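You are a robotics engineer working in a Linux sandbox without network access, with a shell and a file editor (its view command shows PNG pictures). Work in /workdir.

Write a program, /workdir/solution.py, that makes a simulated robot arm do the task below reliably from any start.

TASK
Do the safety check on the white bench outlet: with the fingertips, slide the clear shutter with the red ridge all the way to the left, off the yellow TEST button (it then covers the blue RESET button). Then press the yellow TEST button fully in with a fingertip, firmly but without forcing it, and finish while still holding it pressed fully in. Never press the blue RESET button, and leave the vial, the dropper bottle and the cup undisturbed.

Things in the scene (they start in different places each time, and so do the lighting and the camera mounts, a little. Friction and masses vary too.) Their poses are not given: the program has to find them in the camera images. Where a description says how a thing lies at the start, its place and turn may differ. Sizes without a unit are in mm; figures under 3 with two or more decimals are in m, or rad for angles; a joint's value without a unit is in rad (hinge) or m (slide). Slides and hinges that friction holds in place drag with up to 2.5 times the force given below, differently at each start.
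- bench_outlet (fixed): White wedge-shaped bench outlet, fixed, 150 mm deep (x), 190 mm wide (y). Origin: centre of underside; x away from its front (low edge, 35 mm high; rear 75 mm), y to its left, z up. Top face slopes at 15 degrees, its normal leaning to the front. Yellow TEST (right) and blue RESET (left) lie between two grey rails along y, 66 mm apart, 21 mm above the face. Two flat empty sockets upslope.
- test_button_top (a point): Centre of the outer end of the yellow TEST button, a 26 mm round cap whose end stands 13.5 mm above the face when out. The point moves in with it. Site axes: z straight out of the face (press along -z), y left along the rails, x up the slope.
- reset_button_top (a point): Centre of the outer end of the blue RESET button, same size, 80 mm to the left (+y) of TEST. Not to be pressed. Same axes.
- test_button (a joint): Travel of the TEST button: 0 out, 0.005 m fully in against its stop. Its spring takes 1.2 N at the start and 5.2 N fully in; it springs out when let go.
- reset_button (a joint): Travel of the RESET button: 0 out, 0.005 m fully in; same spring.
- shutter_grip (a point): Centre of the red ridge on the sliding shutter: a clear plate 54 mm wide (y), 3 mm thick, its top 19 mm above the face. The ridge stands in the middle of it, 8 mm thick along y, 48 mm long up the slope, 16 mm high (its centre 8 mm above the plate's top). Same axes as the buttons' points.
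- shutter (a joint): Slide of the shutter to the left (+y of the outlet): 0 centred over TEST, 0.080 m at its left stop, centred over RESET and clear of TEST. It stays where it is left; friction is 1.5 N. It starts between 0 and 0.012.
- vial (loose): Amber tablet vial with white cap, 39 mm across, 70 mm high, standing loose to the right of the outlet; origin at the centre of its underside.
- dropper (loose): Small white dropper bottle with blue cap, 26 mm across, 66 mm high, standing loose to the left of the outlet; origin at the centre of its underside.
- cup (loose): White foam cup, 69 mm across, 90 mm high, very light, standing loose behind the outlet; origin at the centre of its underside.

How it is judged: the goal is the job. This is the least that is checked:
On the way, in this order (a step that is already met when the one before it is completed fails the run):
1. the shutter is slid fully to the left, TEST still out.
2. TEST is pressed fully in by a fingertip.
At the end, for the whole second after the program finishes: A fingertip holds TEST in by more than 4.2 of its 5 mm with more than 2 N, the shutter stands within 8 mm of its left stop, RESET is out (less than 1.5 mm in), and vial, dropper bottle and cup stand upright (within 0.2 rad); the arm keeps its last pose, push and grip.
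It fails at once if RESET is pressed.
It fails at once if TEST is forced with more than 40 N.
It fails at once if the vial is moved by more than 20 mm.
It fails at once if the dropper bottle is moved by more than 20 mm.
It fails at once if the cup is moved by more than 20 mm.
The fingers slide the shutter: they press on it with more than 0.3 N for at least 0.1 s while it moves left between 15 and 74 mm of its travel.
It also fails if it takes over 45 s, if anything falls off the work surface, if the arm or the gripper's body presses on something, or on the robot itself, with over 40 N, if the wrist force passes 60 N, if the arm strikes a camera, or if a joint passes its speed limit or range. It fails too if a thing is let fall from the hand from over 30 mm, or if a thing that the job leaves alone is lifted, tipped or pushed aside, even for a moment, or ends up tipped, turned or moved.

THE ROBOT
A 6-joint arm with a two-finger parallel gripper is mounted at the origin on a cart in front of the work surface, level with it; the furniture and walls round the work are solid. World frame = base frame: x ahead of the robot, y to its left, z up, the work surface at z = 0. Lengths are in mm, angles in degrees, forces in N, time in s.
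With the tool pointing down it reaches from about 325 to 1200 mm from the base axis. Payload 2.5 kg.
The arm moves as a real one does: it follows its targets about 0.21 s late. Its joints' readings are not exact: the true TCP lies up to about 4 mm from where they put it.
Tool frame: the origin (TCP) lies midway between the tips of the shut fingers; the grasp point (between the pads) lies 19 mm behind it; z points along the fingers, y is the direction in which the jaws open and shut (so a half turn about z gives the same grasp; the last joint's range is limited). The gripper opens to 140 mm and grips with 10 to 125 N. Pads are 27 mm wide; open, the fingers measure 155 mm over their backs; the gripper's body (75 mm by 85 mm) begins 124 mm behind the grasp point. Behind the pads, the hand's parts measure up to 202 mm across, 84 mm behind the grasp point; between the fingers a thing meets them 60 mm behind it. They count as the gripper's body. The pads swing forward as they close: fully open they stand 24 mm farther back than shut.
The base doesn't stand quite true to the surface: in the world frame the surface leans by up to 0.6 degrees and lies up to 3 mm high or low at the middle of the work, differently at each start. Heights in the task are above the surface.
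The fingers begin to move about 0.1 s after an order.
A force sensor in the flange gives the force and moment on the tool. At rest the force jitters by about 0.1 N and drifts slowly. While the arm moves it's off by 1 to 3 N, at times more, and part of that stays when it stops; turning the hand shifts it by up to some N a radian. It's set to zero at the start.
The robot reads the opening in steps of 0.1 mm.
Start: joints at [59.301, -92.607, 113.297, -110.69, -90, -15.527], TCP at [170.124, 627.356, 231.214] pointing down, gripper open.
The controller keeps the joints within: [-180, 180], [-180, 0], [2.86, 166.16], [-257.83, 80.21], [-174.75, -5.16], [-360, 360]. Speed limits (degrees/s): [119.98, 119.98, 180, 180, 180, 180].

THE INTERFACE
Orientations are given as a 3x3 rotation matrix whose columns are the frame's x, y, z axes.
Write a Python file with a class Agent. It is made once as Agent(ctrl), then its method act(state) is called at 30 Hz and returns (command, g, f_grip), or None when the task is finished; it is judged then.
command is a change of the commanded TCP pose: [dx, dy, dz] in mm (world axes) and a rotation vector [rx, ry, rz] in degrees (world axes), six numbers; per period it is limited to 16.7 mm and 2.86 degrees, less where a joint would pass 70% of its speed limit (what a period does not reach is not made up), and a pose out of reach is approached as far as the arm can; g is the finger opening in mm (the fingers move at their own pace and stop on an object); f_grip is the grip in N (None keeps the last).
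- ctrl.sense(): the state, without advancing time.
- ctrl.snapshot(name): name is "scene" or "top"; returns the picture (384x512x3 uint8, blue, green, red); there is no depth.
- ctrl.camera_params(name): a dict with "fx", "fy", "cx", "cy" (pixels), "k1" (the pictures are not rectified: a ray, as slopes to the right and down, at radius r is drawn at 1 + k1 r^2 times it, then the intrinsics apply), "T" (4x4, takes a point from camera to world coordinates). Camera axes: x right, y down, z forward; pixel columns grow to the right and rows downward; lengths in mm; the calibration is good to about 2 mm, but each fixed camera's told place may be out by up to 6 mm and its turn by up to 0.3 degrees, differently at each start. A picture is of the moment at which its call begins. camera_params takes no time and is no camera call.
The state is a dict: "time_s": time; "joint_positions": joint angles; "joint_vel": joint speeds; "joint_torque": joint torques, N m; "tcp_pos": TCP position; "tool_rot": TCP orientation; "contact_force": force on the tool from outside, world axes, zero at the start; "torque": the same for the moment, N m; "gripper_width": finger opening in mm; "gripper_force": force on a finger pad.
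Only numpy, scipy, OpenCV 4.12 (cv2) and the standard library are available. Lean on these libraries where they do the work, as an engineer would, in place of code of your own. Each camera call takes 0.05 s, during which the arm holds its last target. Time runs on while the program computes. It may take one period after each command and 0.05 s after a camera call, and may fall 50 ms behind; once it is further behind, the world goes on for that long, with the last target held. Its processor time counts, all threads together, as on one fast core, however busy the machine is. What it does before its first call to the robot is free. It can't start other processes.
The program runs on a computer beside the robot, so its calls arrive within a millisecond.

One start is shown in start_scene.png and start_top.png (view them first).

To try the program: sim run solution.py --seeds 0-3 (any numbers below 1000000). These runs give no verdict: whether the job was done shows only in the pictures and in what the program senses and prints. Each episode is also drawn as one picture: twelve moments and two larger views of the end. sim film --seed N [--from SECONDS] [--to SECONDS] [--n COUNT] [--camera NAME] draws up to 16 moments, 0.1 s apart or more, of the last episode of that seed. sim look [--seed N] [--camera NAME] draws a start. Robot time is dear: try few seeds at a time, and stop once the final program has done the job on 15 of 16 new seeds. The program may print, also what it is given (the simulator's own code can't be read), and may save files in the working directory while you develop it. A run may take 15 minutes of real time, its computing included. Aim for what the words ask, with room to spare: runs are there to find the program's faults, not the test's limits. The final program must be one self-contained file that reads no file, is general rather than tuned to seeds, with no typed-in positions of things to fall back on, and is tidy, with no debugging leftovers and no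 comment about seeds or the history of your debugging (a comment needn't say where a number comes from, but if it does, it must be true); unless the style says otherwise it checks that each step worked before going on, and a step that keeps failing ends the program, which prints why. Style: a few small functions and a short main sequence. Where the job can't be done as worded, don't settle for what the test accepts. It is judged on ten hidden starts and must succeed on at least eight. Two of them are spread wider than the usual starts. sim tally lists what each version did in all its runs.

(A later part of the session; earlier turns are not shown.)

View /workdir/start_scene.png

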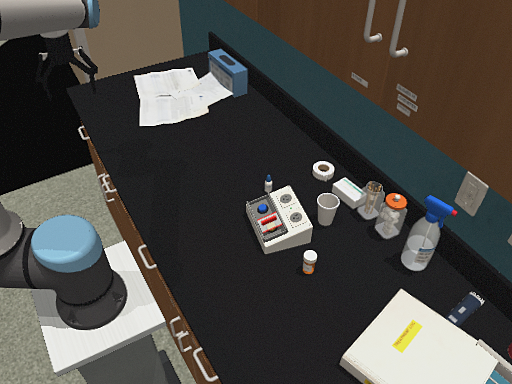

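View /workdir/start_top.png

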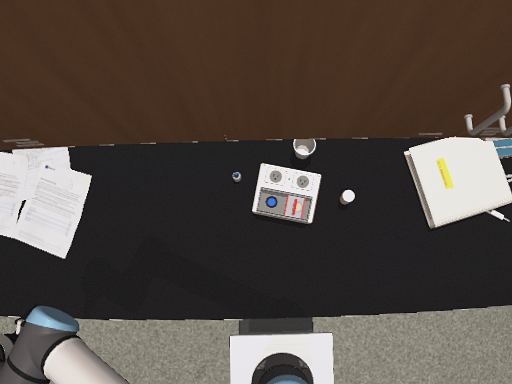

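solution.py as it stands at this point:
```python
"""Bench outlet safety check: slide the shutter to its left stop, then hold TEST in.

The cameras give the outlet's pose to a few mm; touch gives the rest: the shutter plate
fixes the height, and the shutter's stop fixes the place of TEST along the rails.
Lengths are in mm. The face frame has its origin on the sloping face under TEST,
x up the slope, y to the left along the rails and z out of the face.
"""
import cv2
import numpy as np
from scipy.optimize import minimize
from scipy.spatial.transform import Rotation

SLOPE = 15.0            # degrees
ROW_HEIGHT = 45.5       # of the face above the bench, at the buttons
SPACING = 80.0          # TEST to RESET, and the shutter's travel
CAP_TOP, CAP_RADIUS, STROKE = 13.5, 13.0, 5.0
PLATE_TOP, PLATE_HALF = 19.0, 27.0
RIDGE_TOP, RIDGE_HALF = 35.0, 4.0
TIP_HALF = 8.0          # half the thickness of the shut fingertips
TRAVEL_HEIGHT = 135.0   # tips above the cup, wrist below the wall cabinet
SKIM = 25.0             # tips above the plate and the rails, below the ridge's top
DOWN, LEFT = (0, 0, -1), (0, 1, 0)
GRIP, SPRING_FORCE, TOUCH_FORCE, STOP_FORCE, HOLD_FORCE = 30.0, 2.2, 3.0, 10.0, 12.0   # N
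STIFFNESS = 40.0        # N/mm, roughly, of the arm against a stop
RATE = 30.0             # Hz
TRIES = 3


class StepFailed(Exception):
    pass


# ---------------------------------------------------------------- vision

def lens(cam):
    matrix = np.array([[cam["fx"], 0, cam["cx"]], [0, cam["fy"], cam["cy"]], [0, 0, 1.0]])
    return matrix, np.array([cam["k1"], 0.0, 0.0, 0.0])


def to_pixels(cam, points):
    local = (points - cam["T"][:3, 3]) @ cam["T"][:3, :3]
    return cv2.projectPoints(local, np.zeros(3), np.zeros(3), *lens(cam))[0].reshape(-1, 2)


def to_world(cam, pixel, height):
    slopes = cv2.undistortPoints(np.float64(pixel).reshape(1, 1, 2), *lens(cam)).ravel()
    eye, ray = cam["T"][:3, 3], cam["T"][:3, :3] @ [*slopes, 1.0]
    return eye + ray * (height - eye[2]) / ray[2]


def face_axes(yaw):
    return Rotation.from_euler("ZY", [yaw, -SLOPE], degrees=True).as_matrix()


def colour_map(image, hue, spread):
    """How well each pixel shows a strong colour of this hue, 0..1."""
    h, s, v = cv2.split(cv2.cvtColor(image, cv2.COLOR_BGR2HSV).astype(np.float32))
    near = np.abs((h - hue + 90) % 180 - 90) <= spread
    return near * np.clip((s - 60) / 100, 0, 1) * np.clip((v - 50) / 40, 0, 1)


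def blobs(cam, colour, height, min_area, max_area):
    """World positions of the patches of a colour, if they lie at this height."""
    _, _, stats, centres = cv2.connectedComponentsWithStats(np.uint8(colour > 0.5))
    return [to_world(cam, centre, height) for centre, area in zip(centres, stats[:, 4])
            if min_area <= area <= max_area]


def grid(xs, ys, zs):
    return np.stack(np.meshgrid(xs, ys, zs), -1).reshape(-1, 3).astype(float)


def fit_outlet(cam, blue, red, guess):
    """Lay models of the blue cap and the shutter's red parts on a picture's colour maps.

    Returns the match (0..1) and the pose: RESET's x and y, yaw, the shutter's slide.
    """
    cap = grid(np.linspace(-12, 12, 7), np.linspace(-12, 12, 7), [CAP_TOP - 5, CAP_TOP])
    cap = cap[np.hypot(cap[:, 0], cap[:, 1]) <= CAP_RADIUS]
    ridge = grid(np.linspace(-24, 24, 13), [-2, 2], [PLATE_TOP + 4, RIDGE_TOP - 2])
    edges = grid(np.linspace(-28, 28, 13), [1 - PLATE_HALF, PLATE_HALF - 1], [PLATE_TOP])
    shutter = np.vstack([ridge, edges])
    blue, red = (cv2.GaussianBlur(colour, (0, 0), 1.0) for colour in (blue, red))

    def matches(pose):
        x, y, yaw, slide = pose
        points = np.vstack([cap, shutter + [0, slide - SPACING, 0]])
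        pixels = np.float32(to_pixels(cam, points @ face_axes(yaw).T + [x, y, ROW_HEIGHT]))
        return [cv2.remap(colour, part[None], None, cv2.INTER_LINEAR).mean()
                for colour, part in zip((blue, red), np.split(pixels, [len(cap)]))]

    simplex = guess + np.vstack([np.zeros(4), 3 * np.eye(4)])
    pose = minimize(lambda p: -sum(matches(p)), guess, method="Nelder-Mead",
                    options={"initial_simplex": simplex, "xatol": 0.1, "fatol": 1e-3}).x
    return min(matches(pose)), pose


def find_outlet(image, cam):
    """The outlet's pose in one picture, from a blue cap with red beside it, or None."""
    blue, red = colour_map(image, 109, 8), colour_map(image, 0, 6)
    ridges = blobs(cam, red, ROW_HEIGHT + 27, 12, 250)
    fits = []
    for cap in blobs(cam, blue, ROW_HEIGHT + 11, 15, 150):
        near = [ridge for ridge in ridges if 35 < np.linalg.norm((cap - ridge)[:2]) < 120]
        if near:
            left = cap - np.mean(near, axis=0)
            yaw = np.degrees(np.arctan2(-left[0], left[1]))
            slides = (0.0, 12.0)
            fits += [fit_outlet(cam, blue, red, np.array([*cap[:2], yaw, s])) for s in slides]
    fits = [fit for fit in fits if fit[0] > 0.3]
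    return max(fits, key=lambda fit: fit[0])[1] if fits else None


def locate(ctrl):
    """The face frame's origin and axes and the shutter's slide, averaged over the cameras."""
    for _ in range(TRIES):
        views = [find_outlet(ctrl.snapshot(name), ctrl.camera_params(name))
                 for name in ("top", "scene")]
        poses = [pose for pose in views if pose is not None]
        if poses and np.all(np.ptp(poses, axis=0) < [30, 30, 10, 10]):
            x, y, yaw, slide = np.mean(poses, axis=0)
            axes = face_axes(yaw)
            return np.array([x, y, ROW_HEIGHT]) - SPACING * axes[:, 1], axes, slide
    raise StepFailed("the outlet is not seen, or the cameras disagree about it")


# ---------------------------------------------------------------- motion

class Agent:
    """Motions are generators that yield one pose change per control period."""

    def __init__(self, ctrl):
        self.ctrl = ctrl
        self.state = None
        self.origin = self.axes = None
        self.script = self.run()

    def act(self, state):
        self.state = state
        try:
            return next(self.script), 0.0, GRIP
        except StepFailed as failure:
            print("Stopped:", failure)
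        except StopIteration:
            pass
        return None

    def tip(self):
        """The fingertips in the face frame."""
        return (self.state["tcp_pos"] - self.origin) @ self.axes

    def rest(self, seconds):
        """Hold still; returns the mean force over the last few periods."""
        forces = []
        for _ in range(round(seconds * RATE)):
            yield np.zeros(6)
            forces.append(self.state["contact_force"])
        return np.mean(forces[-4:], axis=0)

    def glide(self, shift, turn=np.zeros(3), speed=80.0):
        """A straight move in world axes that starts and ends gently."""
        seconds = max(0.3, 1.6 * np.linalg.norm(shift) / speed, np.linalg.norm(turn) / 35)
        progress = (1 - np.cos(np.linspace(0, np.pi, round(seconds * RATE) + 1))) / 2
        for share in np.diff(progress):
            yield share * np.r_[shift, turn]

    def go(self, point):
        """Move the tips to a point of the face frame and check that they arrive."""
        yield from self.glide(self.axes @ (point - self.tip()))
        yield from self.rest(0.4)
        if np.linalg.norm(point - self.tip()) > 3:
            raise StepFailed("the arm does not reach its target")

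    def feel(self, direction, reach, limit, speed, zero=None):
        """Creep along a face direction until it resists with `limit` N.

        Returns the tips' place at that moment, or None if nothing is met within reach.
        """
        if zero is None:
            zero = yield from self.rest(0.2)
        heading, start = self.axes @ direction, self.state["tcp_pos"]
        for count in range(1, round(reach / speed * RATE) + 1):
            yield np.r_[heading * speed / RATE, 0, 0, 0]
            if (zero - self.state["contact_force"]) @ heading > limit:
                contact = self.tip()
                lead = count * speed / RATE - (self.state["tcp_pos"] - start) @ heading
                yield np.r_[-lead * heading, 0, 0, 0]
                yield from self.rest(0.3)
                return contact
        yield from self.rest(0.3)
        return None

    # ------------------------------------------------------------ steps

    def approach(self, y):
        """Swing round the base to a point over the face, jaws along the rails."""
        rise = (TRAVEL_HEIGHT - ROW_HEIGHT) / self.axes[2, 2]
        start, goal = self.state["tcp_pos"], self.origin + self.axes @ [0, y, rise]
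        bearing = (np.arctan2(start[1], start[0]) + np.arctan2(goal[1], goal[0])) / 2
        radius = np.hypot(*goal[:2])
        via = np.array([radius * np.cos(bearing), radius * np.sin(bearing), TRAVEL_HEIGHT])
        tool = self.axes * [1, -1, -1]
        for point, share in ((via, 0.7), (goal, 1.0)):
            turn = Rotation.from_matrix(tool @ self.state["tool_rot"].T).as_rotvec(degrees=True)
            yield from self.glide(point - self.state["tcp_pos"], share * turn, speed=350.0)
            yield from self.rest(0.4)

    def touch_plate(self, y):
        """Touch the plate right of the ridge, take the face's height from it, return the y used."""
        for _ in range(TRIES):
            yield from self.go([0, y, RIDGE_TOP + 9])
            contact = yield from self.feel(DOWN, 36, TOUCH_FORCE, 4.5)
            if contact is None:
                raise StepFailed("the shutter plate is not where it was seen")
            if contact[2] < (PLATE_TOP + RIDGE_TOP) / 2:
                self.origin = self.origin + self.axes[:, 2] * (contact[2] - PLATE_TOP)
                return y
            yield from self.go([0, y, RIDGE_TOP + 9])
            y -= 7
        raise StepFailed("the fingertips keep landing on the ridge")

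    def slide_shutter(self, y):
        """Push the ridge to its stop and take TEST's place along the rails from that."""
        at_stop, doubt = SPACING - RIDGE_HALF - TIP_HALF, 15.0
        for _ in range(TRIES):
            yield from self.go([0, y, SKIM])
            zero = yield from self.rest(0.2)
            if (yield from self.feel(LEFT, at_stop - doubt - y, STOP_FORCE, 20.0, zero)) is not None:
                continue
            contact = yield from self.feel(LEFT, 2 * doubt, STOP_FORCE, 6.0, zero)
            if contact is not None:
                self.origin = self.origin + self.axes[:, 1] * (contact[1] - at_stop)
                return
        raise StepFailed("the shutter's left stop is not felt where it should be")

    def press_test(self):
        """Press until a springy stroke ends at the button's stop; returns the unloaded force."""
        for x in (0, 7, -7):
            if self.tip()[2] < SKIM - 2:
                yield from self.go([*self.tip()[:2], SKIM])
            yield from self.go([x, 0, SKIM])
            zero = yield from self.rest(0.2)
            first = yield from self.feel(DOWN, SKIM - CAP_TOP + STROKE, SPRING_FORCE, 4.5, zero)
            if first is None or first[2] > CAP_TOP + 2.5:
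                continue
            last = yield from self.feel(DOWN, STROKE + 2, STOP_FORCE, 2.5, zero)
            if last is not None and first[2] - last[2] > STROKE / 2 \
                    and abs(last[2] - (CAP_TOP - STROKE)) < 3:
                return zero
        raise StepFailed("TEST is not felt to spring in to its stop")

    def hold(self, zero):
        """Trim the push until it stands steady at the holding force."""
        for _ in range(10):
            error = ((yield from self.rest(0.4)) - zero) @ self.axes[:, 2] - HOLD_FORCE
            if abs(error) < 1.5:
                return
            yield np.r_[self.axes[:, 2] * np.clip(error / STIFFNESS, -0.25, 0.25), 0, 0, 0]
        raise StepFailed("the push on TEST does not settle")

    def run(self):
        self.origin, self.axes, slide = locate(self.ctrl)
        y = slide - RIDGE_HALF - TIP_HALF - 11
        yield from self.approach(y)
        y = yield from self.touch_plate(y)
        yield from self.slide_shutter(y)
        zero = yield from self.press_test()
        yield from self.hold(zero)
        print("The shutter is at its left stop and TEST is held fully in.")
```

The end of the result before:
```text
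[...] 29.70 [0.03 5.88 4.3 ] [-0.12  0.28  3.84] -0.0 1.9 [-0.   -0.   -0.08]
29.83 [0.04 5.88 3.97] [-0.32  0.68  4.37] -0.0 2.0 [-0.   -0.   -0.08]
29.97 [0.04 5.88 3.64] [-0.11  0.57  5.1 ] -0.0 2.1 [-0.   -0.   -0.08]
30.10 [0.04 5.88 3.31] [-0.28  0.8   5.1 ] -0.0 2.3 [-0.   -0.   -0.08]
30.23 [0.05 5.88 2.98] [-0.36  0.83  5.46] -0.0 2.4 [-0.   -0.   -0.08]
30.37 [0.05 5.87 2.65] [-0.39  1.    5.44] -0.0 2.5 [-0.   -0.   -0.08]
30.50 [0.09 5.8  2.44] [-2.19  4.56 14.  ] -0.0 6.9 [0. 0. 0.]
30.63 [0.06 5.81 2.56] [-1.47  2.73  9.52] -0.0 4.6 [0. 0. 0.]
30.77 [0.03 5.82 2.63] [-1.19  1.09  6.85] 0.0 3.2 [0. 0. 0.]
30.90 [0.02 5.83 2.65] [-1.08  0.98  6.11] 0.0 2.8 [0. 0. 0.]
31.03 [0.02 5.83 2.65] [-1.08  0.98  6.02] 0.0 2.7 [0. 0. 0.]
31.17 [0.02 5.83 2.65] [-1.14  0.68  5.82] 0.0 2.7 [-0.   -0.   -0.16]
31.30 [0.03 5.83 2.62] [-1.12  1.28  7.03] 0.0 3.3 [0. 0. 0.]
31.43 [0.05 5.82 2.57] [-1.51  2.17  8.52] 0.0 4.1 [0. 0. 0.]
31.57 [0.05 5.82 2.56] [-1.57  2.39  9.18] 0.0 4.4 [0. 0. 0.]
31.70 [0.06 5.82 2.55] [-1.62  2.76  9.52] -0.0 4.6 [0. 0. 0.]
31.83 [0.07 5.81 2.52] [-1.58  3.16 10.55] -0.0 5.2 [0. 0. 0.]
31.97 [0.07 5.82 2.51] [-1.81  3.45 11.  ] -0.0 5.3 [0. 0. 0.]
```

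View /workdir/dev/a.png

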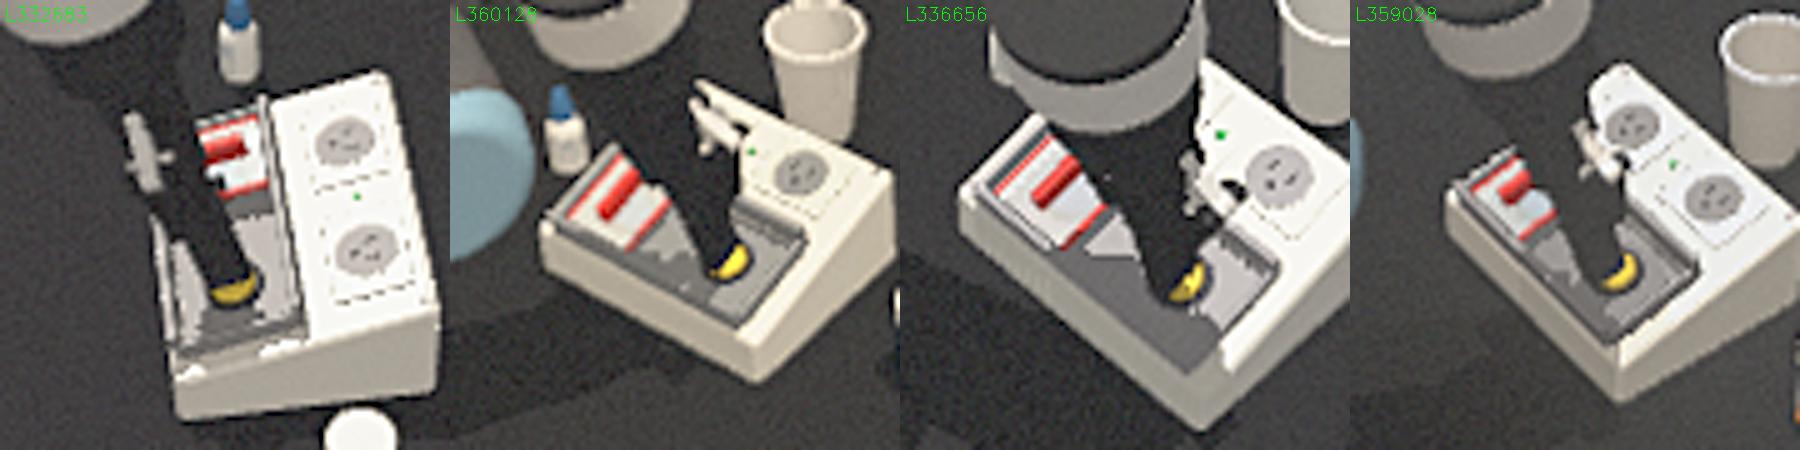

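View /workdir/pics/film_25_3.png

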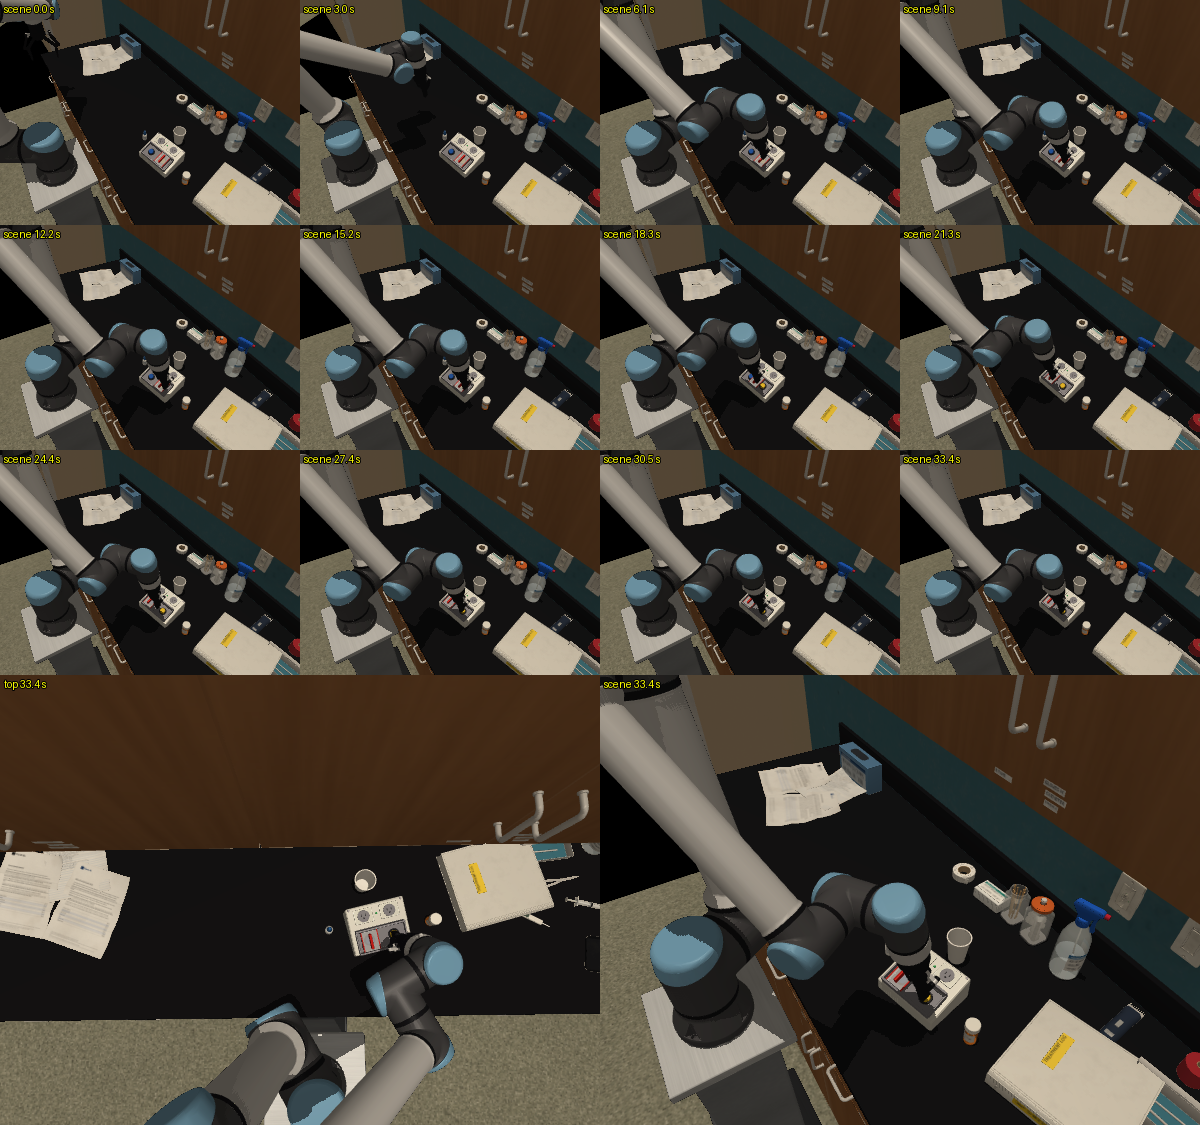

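```bash
cd /workdir; python3 - <<'E'
s=open('solution.py').read()
s=s.replace('''            if (zero - self.state["contact_force"]) @ heading > limit:
''','''            drift = 0.0 if self.state["gripper_force"] > 0.3 else DRIFT
            if (zero - self.state["contact_force"]) @ heading > limit + drift:
''').replace('''        Returns the tips' place at that moment''','''        Unless a pad feels the touch too, the wrist force must also exceed its own drift.
        Returns the tips' place at that moment''').replace('''STIFFNESS = 40.0 ''','''DRIFT = 4.0             # N, allowed for in the wrist force while the arm moves
STIFFNESS = 40.0 ''')
s=s.replace('''            if (yield from self.feel(LEFT, at_stop - doubt - y, STOP_FORCE, 20.0, zero)) is not None:
                continue
''','''            jam = yield from self.feel(LEFT, at_stop - doubt - y, STOP_FORCE, 20.0, zero)
            if jam is not None:
                continue
''')
s=s.replace('''at the holding force."""''','''at the holding force; returns the push."""''').replace('''            error = ((yield from self.rest(0.4)) - zero) @ self.axes[:, 2] - HOLD_FORCE
            if abs(error) < 1.5:
                return
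            yield np.r_[self.axes[:, 2] * np.clip(error / STIFFNESS, -0.25, 0.25), 0, 0, 0]
''','''            push = ((yield from self.rest(0.4)) - zero) @ self.axes[:, 2]
            if abs(push - HOLD_FORCE) < 1.5:
                return push
            trim = np.clip((push - HOLD_FORCE) / STIFFNESS, -0.25, 0.25)
            yield np.r_[trim * self.axes[:, 2], 0, 0, 0]
''').replace('''        yield from self.hold(zero)
        print("The shutter is at its left stop and TEST is held fully in.")
''','''        push = yield from self.hold(zero)
        print(f"Shutter at its stop; TEST held {CAP_TOP - self.tip()[2]:.1f} mm in with {push:.1f} N.")
''')
open('solution.py','w').write(s)
E
sim run solution.py --seeds 100-107 | grep -v printed:
```

```text
seed 100: ran (30.77 s)
  peaks (forces smoothed over 0.04 s; joint_speed as a share of its limit): {'wrist_N': 15.65, 'joint_speed': 0.36}
    Shutter at its stop; TEST held 5.0 mm in with 11.8 N.
seed 101: ran (31.4 s)
  peaks (forces smoothed over 0.04 s; joint_speed as a share of its limit): {'wrist_N': 16.56, 'joint_speed': 0.4}
    Shutter at its stop; TEST held 5.2 mm in with 11.6 N.
seed 102: ran (29.97 s)
  peaks (forces smoothed over 0.04 s; joint_speed as a share of its limit): {'wrist_N': 16.59, 'joint_speed': 0.32}
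    Shutter at its stop; TEST held 5.0 mm in with 11.6 N.
seed 103: ran (32.13 s)
  peaks (forces smoothed over 0.04 s; joint_speed as a share of its limit): {'wrist_N': 15.36, 'joint_speed': 0.37}
    Shutter at its stop; TEST held 5.0 mm in with 11.5 N.
seed 104: ran (32.0 s)
  peaks (forces smoothed over 0.04 s; joint_speed as a share of its limit): {'wrist_N': 15.27, 'joint_speed': 0.33}
    Shutter at its stop; TEST held 5.0 mm in with 11.4 N.
seed 105: ran (28.4 s)
  peaks (forces smoothed over 0.04 s; joint_speed as a share of its limit): {'wrist_N': 15.52, 'joint_speed': 0.3}
    Shutter at its stop; TEST held 5.1 mm in with 11.3 N.
seed 106: ran (32.33 s)
  peaks (forces smoothed over 0.04 s; joint_speed as a share of its limit): {'wrist_N': 16.48, 'joint_speed': 0.36}
    Shutter at its stop; TEST held 4.9 mm in with 11.5 N.
seed 107: ran (32.03 s)
  peaks (forces smoothed over 0.04 s; joint_speed as a share of its limit): {'wrist_N': 15.61, 'joint_speed': 0.37}
    Shutter at its stop; TEST held 5.1 mm in with 11.3 N.
seed 100 drawn, picture: /workdir/pics/film_33_100.png
seed 101 drawn, picture: /workdir/pics/film_33_101.png
seed 102 drawn, picture: /workdir/pics/film_33_102.png
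seed 103 drawn, picture: /workdir/pics/film_33_103.png
seed 104 drawn, picture: /workdir/pics/film_33_104.png
seed 105 drawn, picture: /workdir/pics/film_33_105.png
seed 106 drawn, picture: /workdir/pics/film_33_106.png
seed 107 drawn, picture: /workdir/pics/film_33_107.png
8 run
```

```bash
cd /workdir; sim run solution.py --seeds 108-115 | grep -v -e printed: -e drawn; python3 - <<'E'
import cv2,glob,numpy as np
T=[];U=[]
for s in range(100,116):
    im=cv2.imread(glob.glob(f'pics/film_*_{s}.png')[0])
    t=cv2.resize(im[800:1060,820:1080],None,fx=1.9,fy=1.9,interpolation=cv2.INTER_CUBIC);t=np.uint8(255*(t/255)**.7);cv2.putText(t,str(s),(5,20),0,.7,(0,255,0),2);T.append(t)
    a=cv2.resize(im[:225,:300],(600,450))[125:385,220:480];b=im[800:1060,820:1080]
    U.append(np.hstack([a,b]))
cv2.imwrite('dev/a.png',np.vstack([np.hstack(T[i:i+4]) for i in range(0,16,4)]))
cv2.imwrite('dev/b.png',np.vstack([np.hstack(U[i:i+4]) for i in range(0,16,4)]))
E
sim tally; cat solution.py
```

View /workdir/dev/a.png

View /workdir/dev/b.png

```text
seed 108: ran (30.27 s)
  peaks (forces smoothed over 0.04 s; joint_speed as a share of its limit): {'wrist_N': 15.59, 'joint_speed': 0.44}
    Shutter at its stop; TEST held 4.9 mm in with 11.7 N.
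seed 109: ran (30.63 s)
  peaks (forces smoothed over 0.04 s; joint_speed as a share of its limit): {'wrist_N': 15.6, 'joint_speed': 0.31}
    Shutter at its stop; TEST held 5.1 mm in with 11.2 N.
seed 110: ran (30.8 s)
  peaks (forces smoothed over 0.04 s; joint_speed as a share of its limit): {'wrist_N': 16.04, 'joint_speed': 0.38}
    Shutter at its stop; TEST held 5.2 mm in with 11.4 N.
seed 111: ran (31.5 s)
  peaks (forces smoothed over 0.04 s; joint_speed as a share of its limit): {'wrist_N': 17.04, 'joint_speed': 0.32}
    Shutter at its stop; TEST held 5.0 mm in with 10.8 N.
seed 112: ran (31.83 s)
  peaks (forces smoothed over 0.04 s; joint_speed as a share of its limit): {'wrist_N': 16.8, 'joint_speed': 0.33}
    Shutter at its stop; TEST held 5.1 mm in with 11.0 N.
seed 113: ran (29.13 s)
  peaks (forces smoothed over 0.04 s; joint_speed as a share of its limit): {'wrist_N': 16.31, 'joint_speed': 0.39}
    Shutter at its stop; TEST held 5.0 mm in with 11.4 N.
seed 114: ran (30.57 s)
  peaks (forces smoothed over 0.04 s; joint_speed as a share of its limit): {'wrist_N': 18.19, 'joint_speed': 0.37}
    Shutter at its stop; TEST held 5.1 mm in with 11.1 N.
seed 115: ran (31.88 s, 0.05 s of it while the program computed)
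  peaks (forces smoothed over 0.04 s; joint_speed as a share of its limit): {'wrist_N': 15.46, 'joint_speed': 0.35}
    Shutter at its stop; TEST held 5.1 mm in with 11.3 N.
8 run
version 1, probe.py: 8 runs, on seeds 0-7; peak wrist force 0 N, highest fall 0 mm, largest shift of a thing to be left alone 0 mm
version 2, probe.py: 12 runs, on seeds 0-11; peak wrist force 0 N, highest fall 0 mm, largest shift of a thing to be left alone 0 mm
version 3, logged.py: 1 runs, on seeds 0; peak wrist force 26 N, highest fall 0 mm, largest shift of a thing to be left alone 0 mm
version 4, logged.py: 4 runs, on seeds 1-4; peak wrist force 19 N, highest fall 0 mm, largest shift of a thing to be left alone 0 mm
version 5, solution.py as it stands: 16 runs, on seeds 100-115; peak wrist force 18 N, highest fall 0 mm, largest shift of a thing to be left alone 0 mm
"""Bench outlet safety check: slide the shutter to its left stop, then hold TEST in.

The cameras give the outlet's pose to a few mm; touch gives the rest: the shutter plate
fixes the height, and the shutter's stop fixes the place of TEST along the rails.
Lengths are in mm. The face frame has its origin on the sloping face under TEST,
x up the slope, y to the left along the rails and z out of the face.
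"""
import cv2
import numpy as np
from scipy.optimize import minimize
from scipy.spatial.transform import Rotation

SLOPE = 15.0            # degrees
ROW_HEIGHT = 45.5       # of the face above the bench, at the buttons
SPACING = 80.0          # TEST to RESET, and the shutter's travel
CAP_TOP, CAP_RADIUS, STROKE = 13.5, 13.0, 5.0
PLATE_TOP, PLATE_HALF = 19.0, 27.0
RIDGE_TOP, RIDGE_HALF = 35.0, 4.0
TIP_HALF = 8.0          # half the thickness of the shut fingertips
TRAVEL_HEIGHT = 135.0   # tips above the cup, wrist below the wall cabinet
SKIM = 25.0             # tips above the plate and the rails, below the ridge's top
DOWN, LEFT = (0, 0, -1), (0, 1, 0)
GRIP, SPRING_FORCE, TOUCH_FORCE, STOP_FORCE, HOLD_FORCE = 30.0, 2.2, 3.0, 10.0, 12.0   # N
DRIFT = 4.0             # N, allowed for in the wrist force while the arm moves
STIFFNESS = 40.0        # N/mm, roughly, of the arm against a stop
RATE = 30.0             # Hz
TRIES = 3


class StepFailed(Exception):
    pass


# ---------------------------------------------------------------- vision

def lens(cam):
    matrix = np.array([[cam["fx"], 0, cam["cx"]], [0, cam["fy"], cam["cy"]], [0, 0, 1.0]])
    return matrix, np.array([cam["k1"], 0.0, 0.0, 0.0])


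def to_pixels(cam, points):
    local = (points - cam["T"][:3, 3]) @ cam["T"][:3, :3]
    return cv2.projectPoints(local, np.zeros(3), np.zeros(3), *lens(cam))[0].reshape(-1, 2)


def to_world(cam, pixel, height):
    slopes = cv2.undistortPoints(np.float64(pixel).reshape(1, 1, 2), *lens(cam)).ravel()
    eye, ray = cam["T"][:3, 3], cam["T"][:3, :3] @ [*slopes, 1.0]
    return eye + ray * (height - eye[2]) / ray[2]


def face_axes(yaw):
    return Rotation.from_euler("ZY", [yaw, -SLOPE], degrees=True).as_matrix()


def colour_map(image, hue, spread):
    """How well each pixel shows a strong colour of this hue, 0..1."""
    h, s, v = cv2.split(cv2.cvtColor(image, cv2.COLOR_BGR2HSV).astype(np.float32))
    near = np.abs((h - hue + 90) % 180 - 90) <= spread
    return near * np.clip((s - 60) / 100, 0, 1) * np.clip((v - 50) / 40, 0, 1)


def blobs(cam, colour, height, min_area, max_area):
    """World positions of the patches of a colour, if they lie at this height."""
    _, _, stats, centres = cv2.connectedComponentsWithStats(np.uint8(colour > 0.5))
    return [to_world(cam, centre, height) for centre, area in zip(centres, stats[:, 4])
            if min_area <= area <= max_area]


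def grid(xs, ys, zs):
    return np.stack(np.meshgrid(xs, ys, zs), -1).reshape(-1, 3).astype(float)


def fit_outlet(cam, blue, red, guess):
    """Lay models of the blue cap and the shutter's red parts on a picture's colour maps.

    Returns the match (0..1) and the pose: RESET's x and y, yaw, the shutter's slide.
    """
    cap = grid(np.linspace(-12, 12, 7), np.linspace(-12, 12, 7), [CAP_TOP - 5, CAP_TOP])
    cap = cap[np.hypot(cap[:, 0], cap[:, 1]) <= CAP_RADIUS]
    ridge = grid(np.linspace(-24, 24, 13), [-2, 2], [PLATE_TOP + 4, RIDGE_TOP - 2])
    edges = grid(np.linspace(-28, 28, 13), [1 - PLATE_HALF, PLATE_HALF - 1], [PLATE_TOP])
    shutter = np.vstack([ridge, edges])
    blue, red = (cv2.GaussianBlur(colour, (0, 0), 1.0) for colour in (blue, red))

    def matches(pose):
        x, y, yaw, slide = pose
        points = np.vstack([cap, shutter + [0, slide - SPACING, 0]])
        pixels = np.float32(to_pixels(cam, points @ face_axes(yaw).T + [x, y, ROW_HEIGHT]))
        return [cv2.remap(colour, part[None], None, cv2.INTER_LINEAR).mean()
                for colour, part in zip((blue, red), np.split(pixels, [len(cap)]))]

    simplex = guess + np.vstack([np.zeros(4), 3 * np.eye(4)])
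    pose = minimize(lambda p: -sum(matches(p)), guess, method="Nelder-Mead",
                    options={"initial_simplex": simplex, "xatol": 0.1, "fatol": 1e-3}).x
    return min(matches(pose)), pose


def find_outlet(image, cam):
    """The outlet's pose in one picture, from a blue cap with red beside it, or None."""
    blue, red = colour_map(image, 109, 8), colour_map(image, 0, 6)
    ridges = blobs(cam, red, ROW_HEIGHT + 27, 12, 250)
    fits = []
    for cap in blobs(cam, blue, ROW_HEIGHT + 11, 15, 150):
        near = [ridge for ridge in ridges if 35 < np.linalg.norm((cap - ridge)[:2]) < 120]
        if near:
            left = cap - np.mean(near, axis=0)
            yaw = np.degrees(np.arctan2(-left[0], left[1]))
            slides = (0.0, 12.0)
            fits += [fit_outlet(cam, blue, red, np.array([*cap[:2], yaw, s])) for s in slides]
    fits = [fit for fit in fits if fit[0] > 0.3]
    return max(fits, key=lambda fit: fit[0])[1] if fits else None


def locate(ctrl):
    """The face frame's origin and axes and the shutter's slide, averaged over the cameras."""
    for _ in range(TRIES):
        views = [find_outlet(ctrl.snapshot(name), ctrl.camera_params(name))
                 for name in ("top", "scene")]
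        poses = [pose for pose in views if pose is not None]
        if poses and np.all(np.ptp(poses, axis=0) < [30, 30, 10, 10]):
            x, y, yaw, slide = np.mean(poses, axis=0)
            axes = face_axes(yaw)
            return np.array([x, y, ROW_HEIGHT]) - SPACING * axes[:, 1], axes, slide
    raise StepFailed("the outlet is not seen, or the cameras disagree about it")


# ---------------------------------------------------------------- motion

class Agent:
    """Motions are generators that yield one pose change per control period."""

    def __init__(self, ctrl):
        self.ctrl = ctrl
        self.state = None
        self.origin = self.axes = None
        self.script = self.run()

    def act(self, state):
        self.state = state
        try:
            return next(self.script), 0.0, GRIP
        except StepFailed as failure:
            print("Stopped:", failure)
        except StopIteration:
            pass
        return None

    def tip(self):
        """The fingertips in the face frame."""
        return (self.state["tcp_pos"] - self.origin) @ self.axes

    def rest(self, seconds):
        """Hold still; returns the mean force over the last few periods."""
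        forces = []
        for _ in range(round(seconds * RATE)):
            yield np.zeros(6)
            forces.append(self.state["contact_force"])
        return np.mean(forces[-4:], axis=0)

    def glide(self, shift, turn=np.zeros(3), speed=80.0):
        """A straight move in world axes that starts and ends gently."""
        seconds = max(0.3, 1.6 * np.linalg.norm(shift) / speed, np.linalg.norm(turn) / 35)
        progress = (1 - np.cos(np.linspace(0, np.pi, round(seconds * RATE) + 1))) / 2
        for share in np.diff(progress):
            yield share * np.r_[shift, turn]

    def go(self, point):
        """Move the tips to a point of the face frame and check that they arrive."""
        yield from self.glide(self.axes @ (point - self.tip()))
        yield from self.rest(0.4)
        if np.linalg.norm(point - self.tip()) > 3:
            raise StepFailed("the arm does not reach its target")

    def feel(self, direction, reach, limit, speed, zero=None):
        """Creep along a face direction until it resists with `limit` N.

        Unless a pad feels the touch too, the wrist force must also exceed its own drift.
        Returns the tips' place at that moment, or None if nothing is met within reach.
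        """
        if zero is None:
            zero = yield from self.rest(0.2)
        heading, start = self.axes @ direction, self.state["tcp_pos"]
        for count in range(1, round(reach / speed * RATE) + 1):
            yield np.r_[heading * speed / RATE, 0, 0, 0]
            drift = 0.0 if self.state["gripper_force"] > 0.3 else DRIFT
            if (zero - self.state["contact_force"]) @ heading > limit + drift:
                contact = self.tip()
                lead = count * speed / RATE - (self.state["tcp_pos"] - start) @ heading
                yield np.r_[-lead * heading, 0, 0, 0]
                yield from self.rest(0.3)
                return contact
        yield from self.rest(0.3)
        return None

    # ------------------------------------------------------------ steps

    def approach(self, y):
        """Swing round the base to a point over the face, jaws along the rails."""
        rise = (TRAVEL_HEIGHT - ROW_HEIGHT) / self.axes[2, 2]
        start, goal = self.state["tcp_pos"], self.origin + self.axes @ [0, y, rise]
        bearing = (np.arctan2(start[1], start[0]) + np.arctan2(goal[1], goal[0])) / 2
        radius = np.hypot(*goal[:2])
        via = np.array([radius * np.cos(bearing), radius * np.sin(bearing), TRAVEL_HEIGHT])
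        tool = self.axes * [1, -1, -1]
        for point, share in ((via, 0.7), (goal, 1.0)):
            turn = Rotation.from_matrix(tool @ self.state["tool_rot"].T).as_rotvec(degrees=True)
            yield from self.glide(point - self.state["tcp_pos"], share * turn, speed=350.0)
            yield from self.rest(0.4)

    def touch_plate(self, y):
        """Touch the plate right of the ridge, take the face's height from it, return the y used."""
        for _ in range(TRIES):
            yield from self.go([0, y, RIDGE_TOP + 9])
            contact = yield from self.feel(DOWN, 36, TOUCH_FORCE, 4.5)
            if contact is None:
                raise StepFailed("the shutter plate is not where it was seen")
            if contact[2] < (PLATE_TOP + RIDGE_TOP) / 2:
                self.origin = self.origin + self.axes[:, 2] * (contact[2] - PLATE_TOP)
                return y
            yield from self.go([0, y, RIDGE_TOP + 9])
            y -= 7
        raise StepFailed("the fingertips keep landing on the ridge")

    def slide_shutter(self, y):
        """Push the ridge to its stop and take TEST's place along the rails from that."""
        at_stop, doubt = SPACING - RIDGE_HALF - TIP_HALF, 15.0
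        for _ in range(TRIES):
            yield from self.go([0, y, SKIM])
            zero = yield from self.rest(0.2)
            jam = yield from self.feel(LEFT, at_stop - doubt - y, STOP_FORCE, 20.0, zero)
            if jam is not None:
                continue
            contact = yield from self.feel(LEFT, 2 * doubt, STOP_FORCE, 6.0, zero)
            if contact is not None:
                self.origin = self.origin + self.axes[:, 1] * (contact[1] - at_stop)
                return
        raise StepFailed("the shutter's left stop is not felt where it should be")

    def press_test(self):
        """Press until a springy stroke ends at the button's stop; returns the unloaded force."""
        for x in (0, 7, -7):
            if self.tip()[2] < SKIM - 2:
                yield from self.go([*self.tip()[:2], SKIM])
            yield from self.go([x, 0, SKIM])
            zero = yield from self.rest(0.2)
            first = yield from self.feel(DOWN, SKIM - CAP_TOP + STROKE, SPRING_FORCE, 4.5, zero)
            if first is None or first[2] > CAP_TOP + 2.5:
                continue
            last = yield from self.feel(DOWN, STROKE + 2, STOP_FORCE, 2.5, zero)
            if last is not None and first[2] - last[2] > STROKE / 2 \
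                    and abs(last[2] - (CAP_TOP - STROKE)) < 3:
                return zero
        raise StepFailed("TEST is not felt to spring in to its stop")

    def hold(self, zero):
        """Trim the push until it stands steady at the holding force; returns the push."""
        for _ in range(10):
            push = ((yield from self.rest(0.4)) - zero) @ self.axes[:, 2]
            if abs(push - HOLD_FORCE) < 1.5:
                return push
            trim = np.clip((push - HOLD_FORCE) / STIFFNESS, -0.25, 0.25)
            yield np.r_[trim * self.axes[:, 2], 0, 0, 0]
        raise StepFailed("the push on TEST does not settle")

    def run(self):
        self.origin, self.axes, slide = locate(self.ctrl)
        y = slide - RIDGE_HALF - TIP_HALF - 11
        yield from self.approach(y)
        y = yield from self.touch_plate(y)
        yield from self.slide_shutter(y)
        zero = yield from self.press_test()
        push = yield from self.hold(zero)
        print(f"Shutter at its stop; TEST held {CAP_TOP - self.tip()[2]:.1f} mm in with {push:.1f} N.")
```

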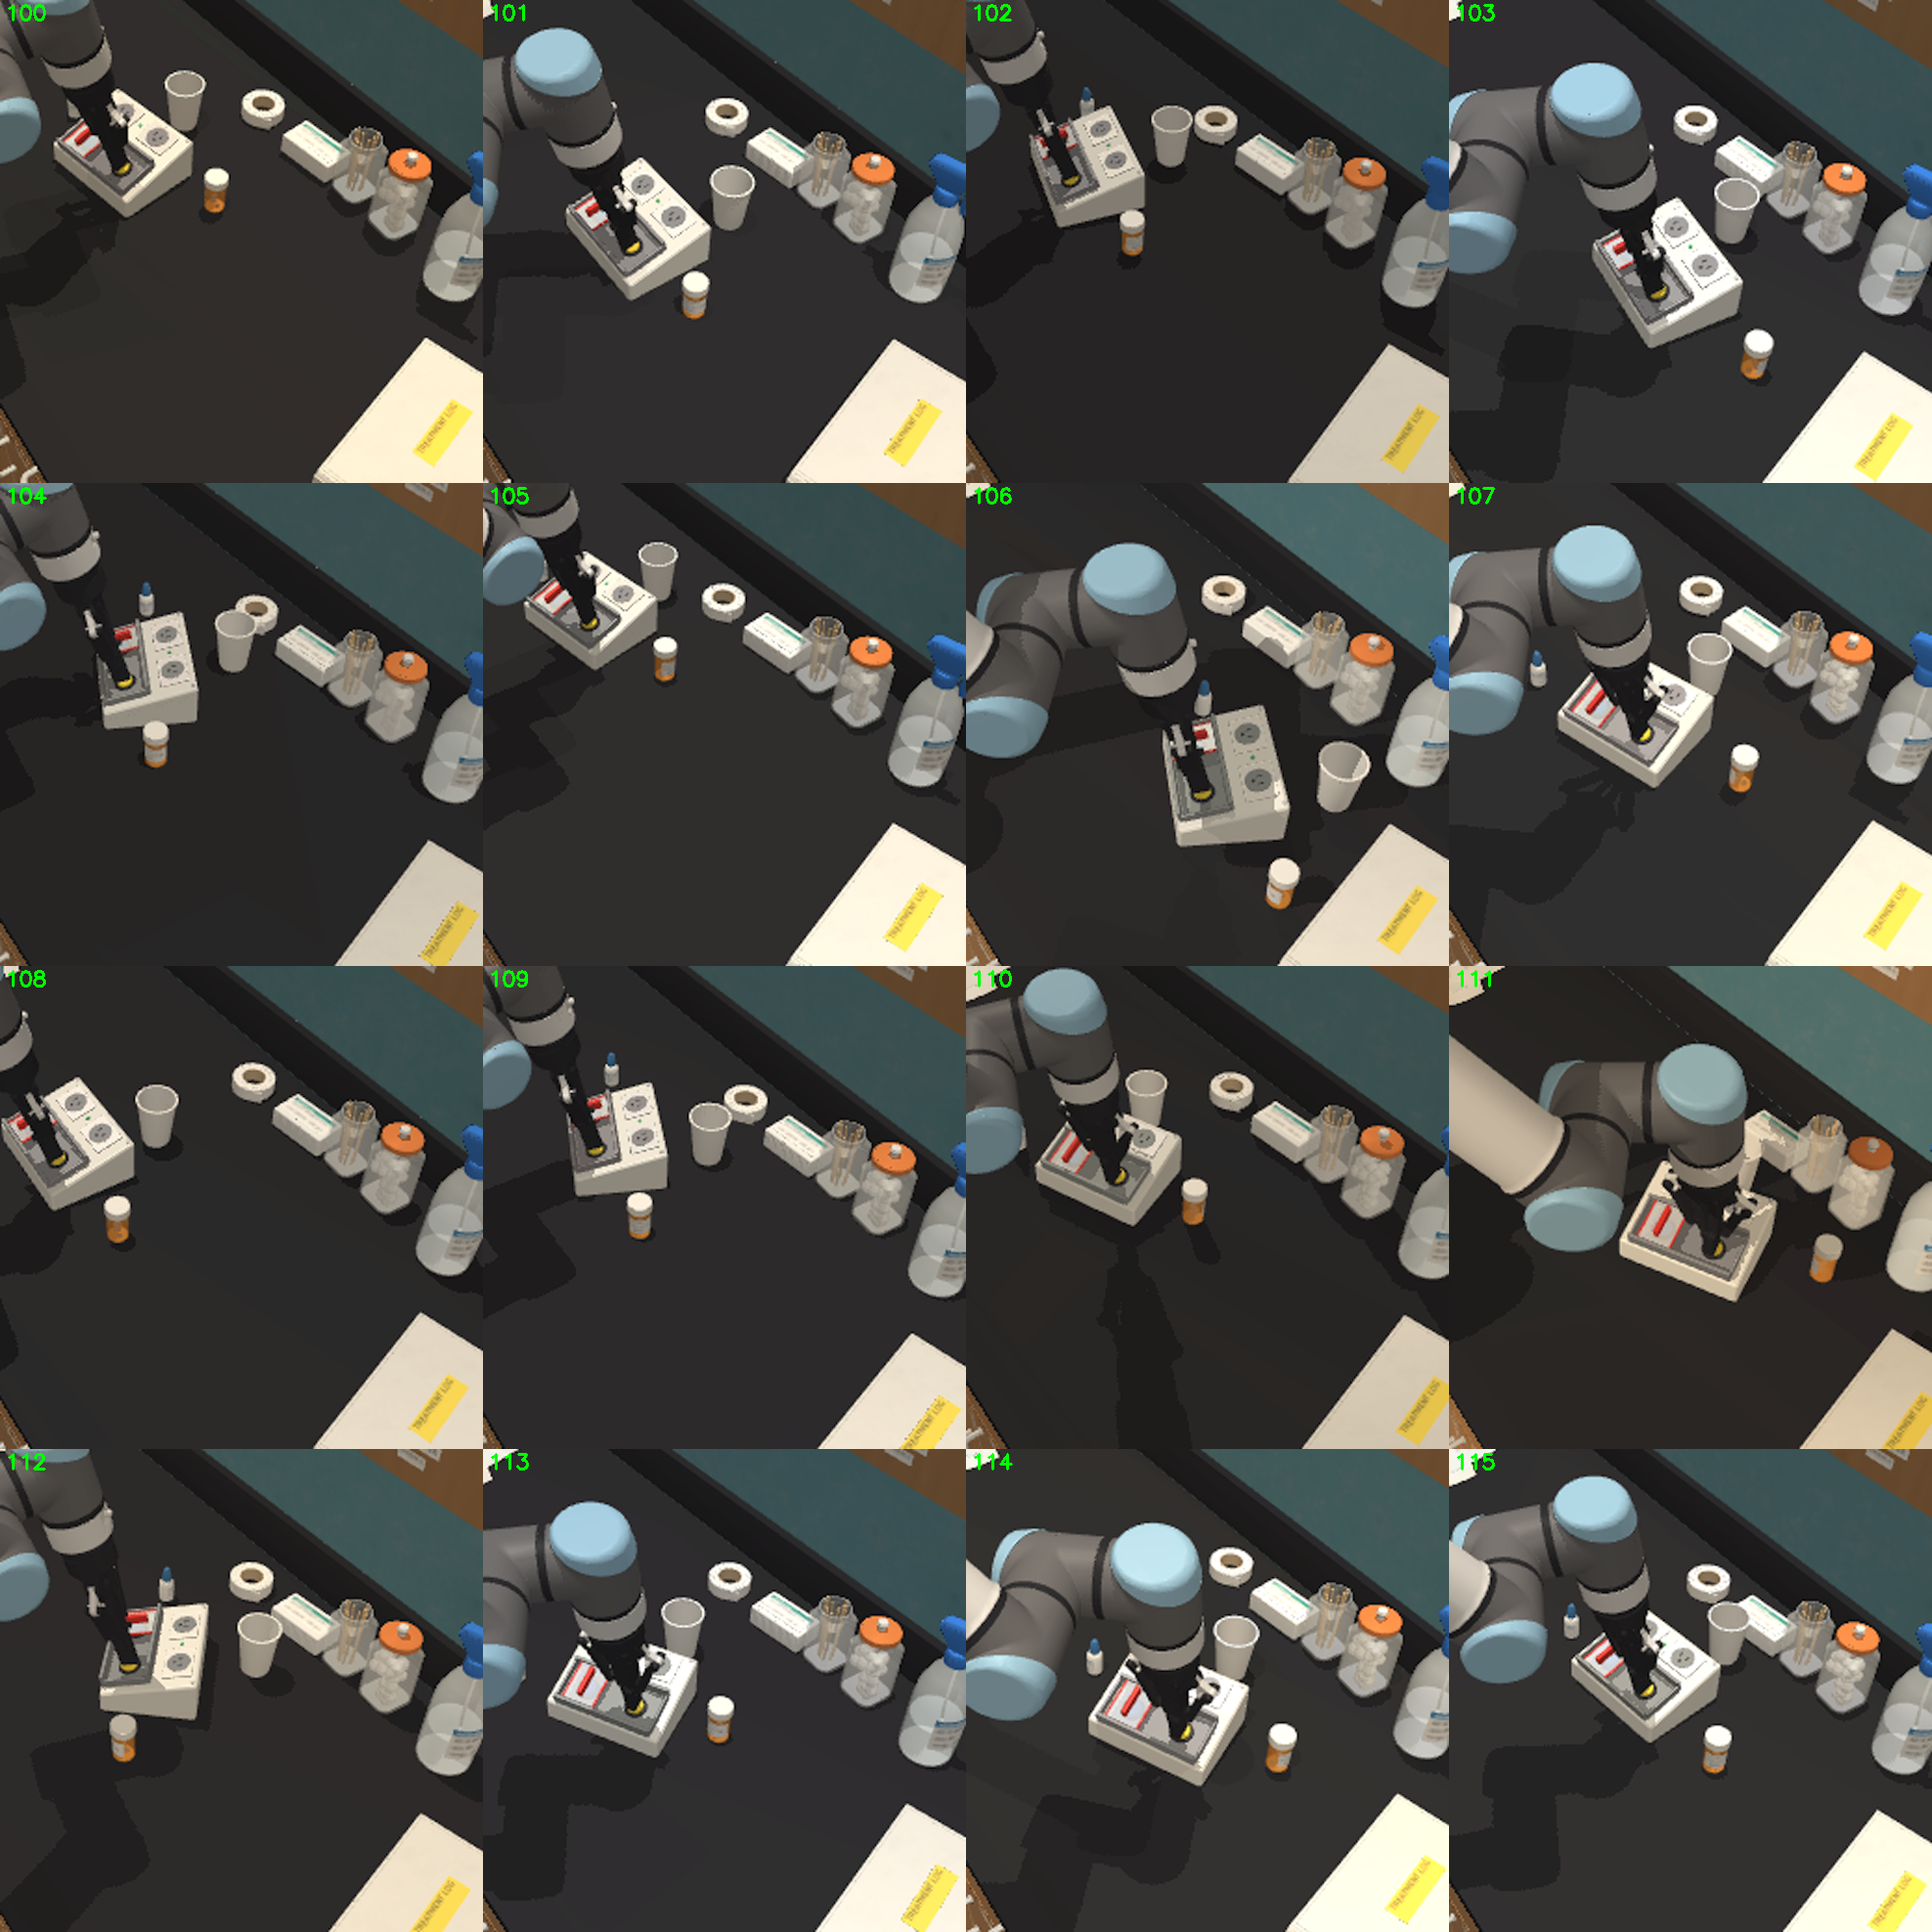

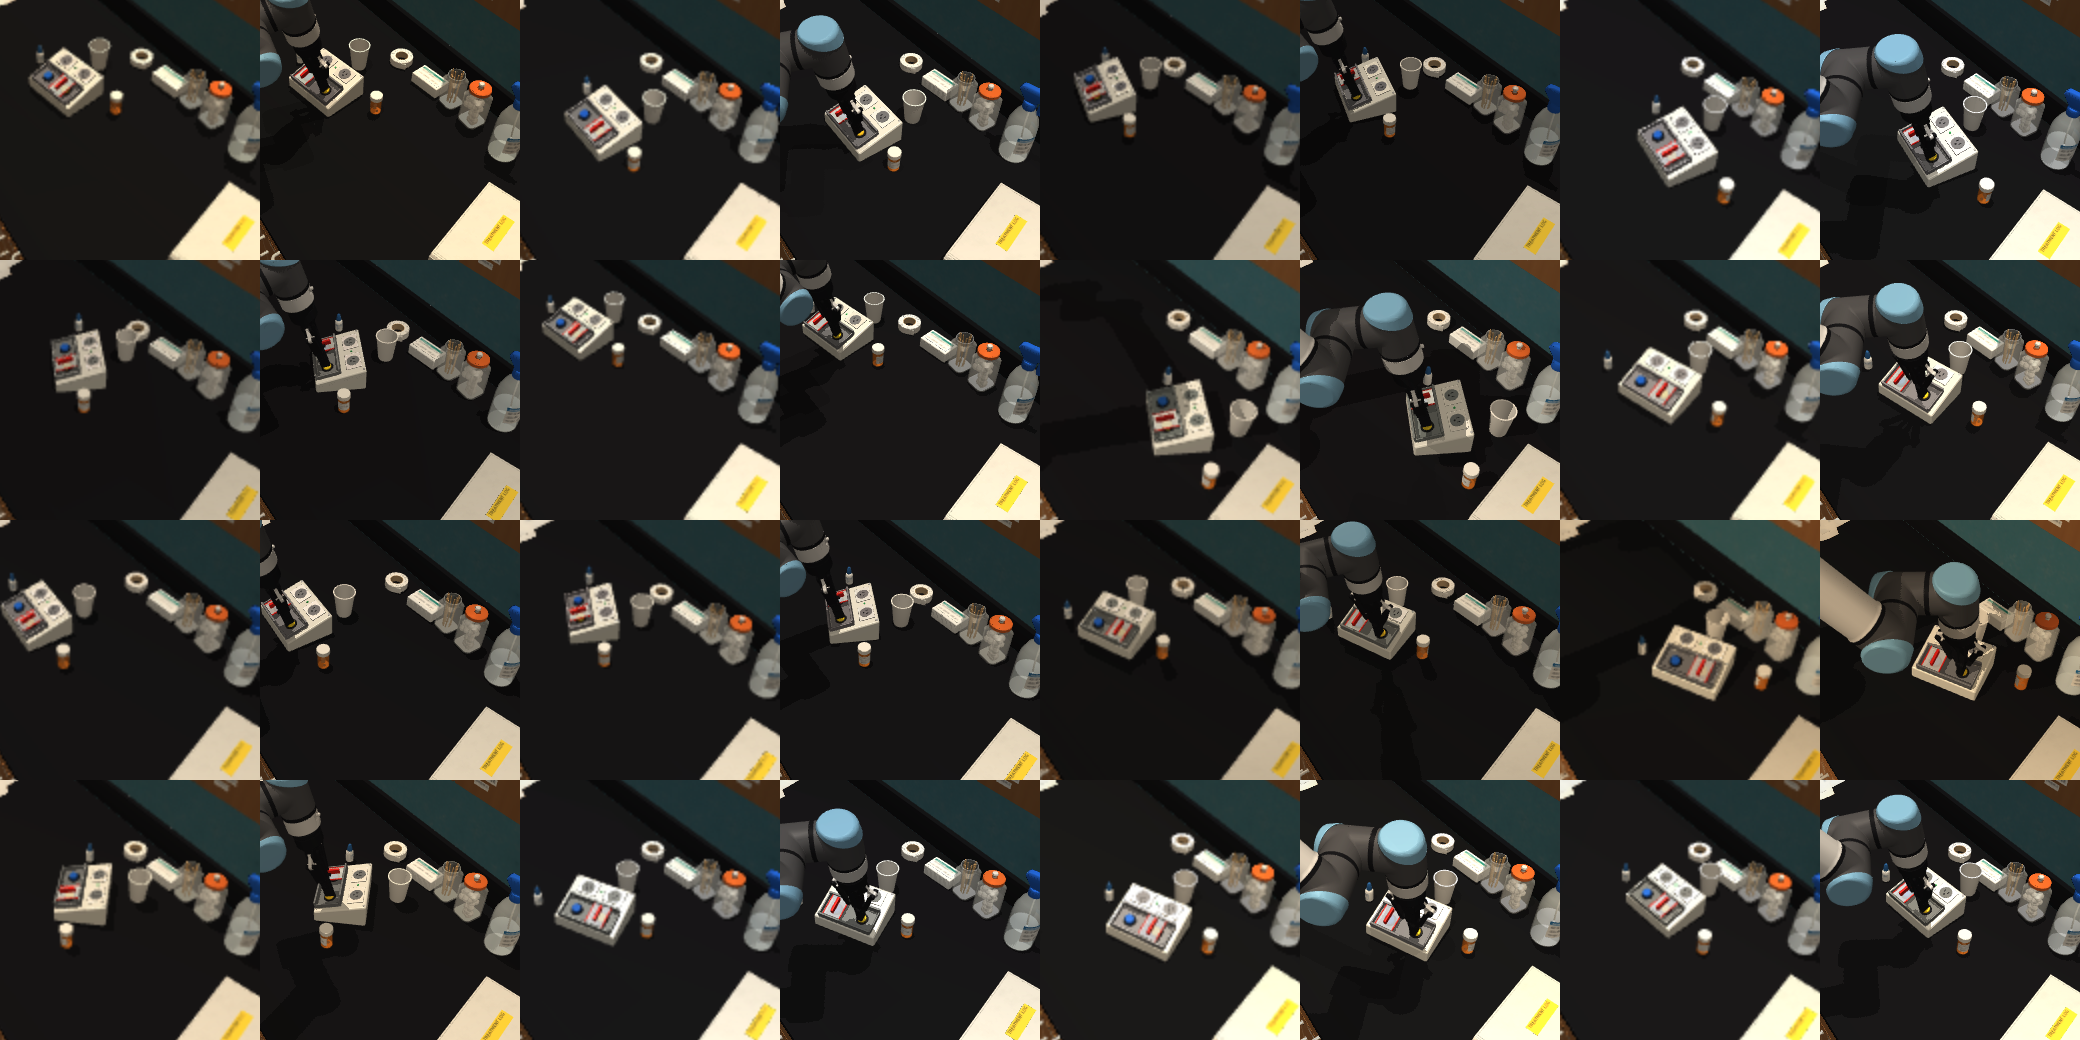

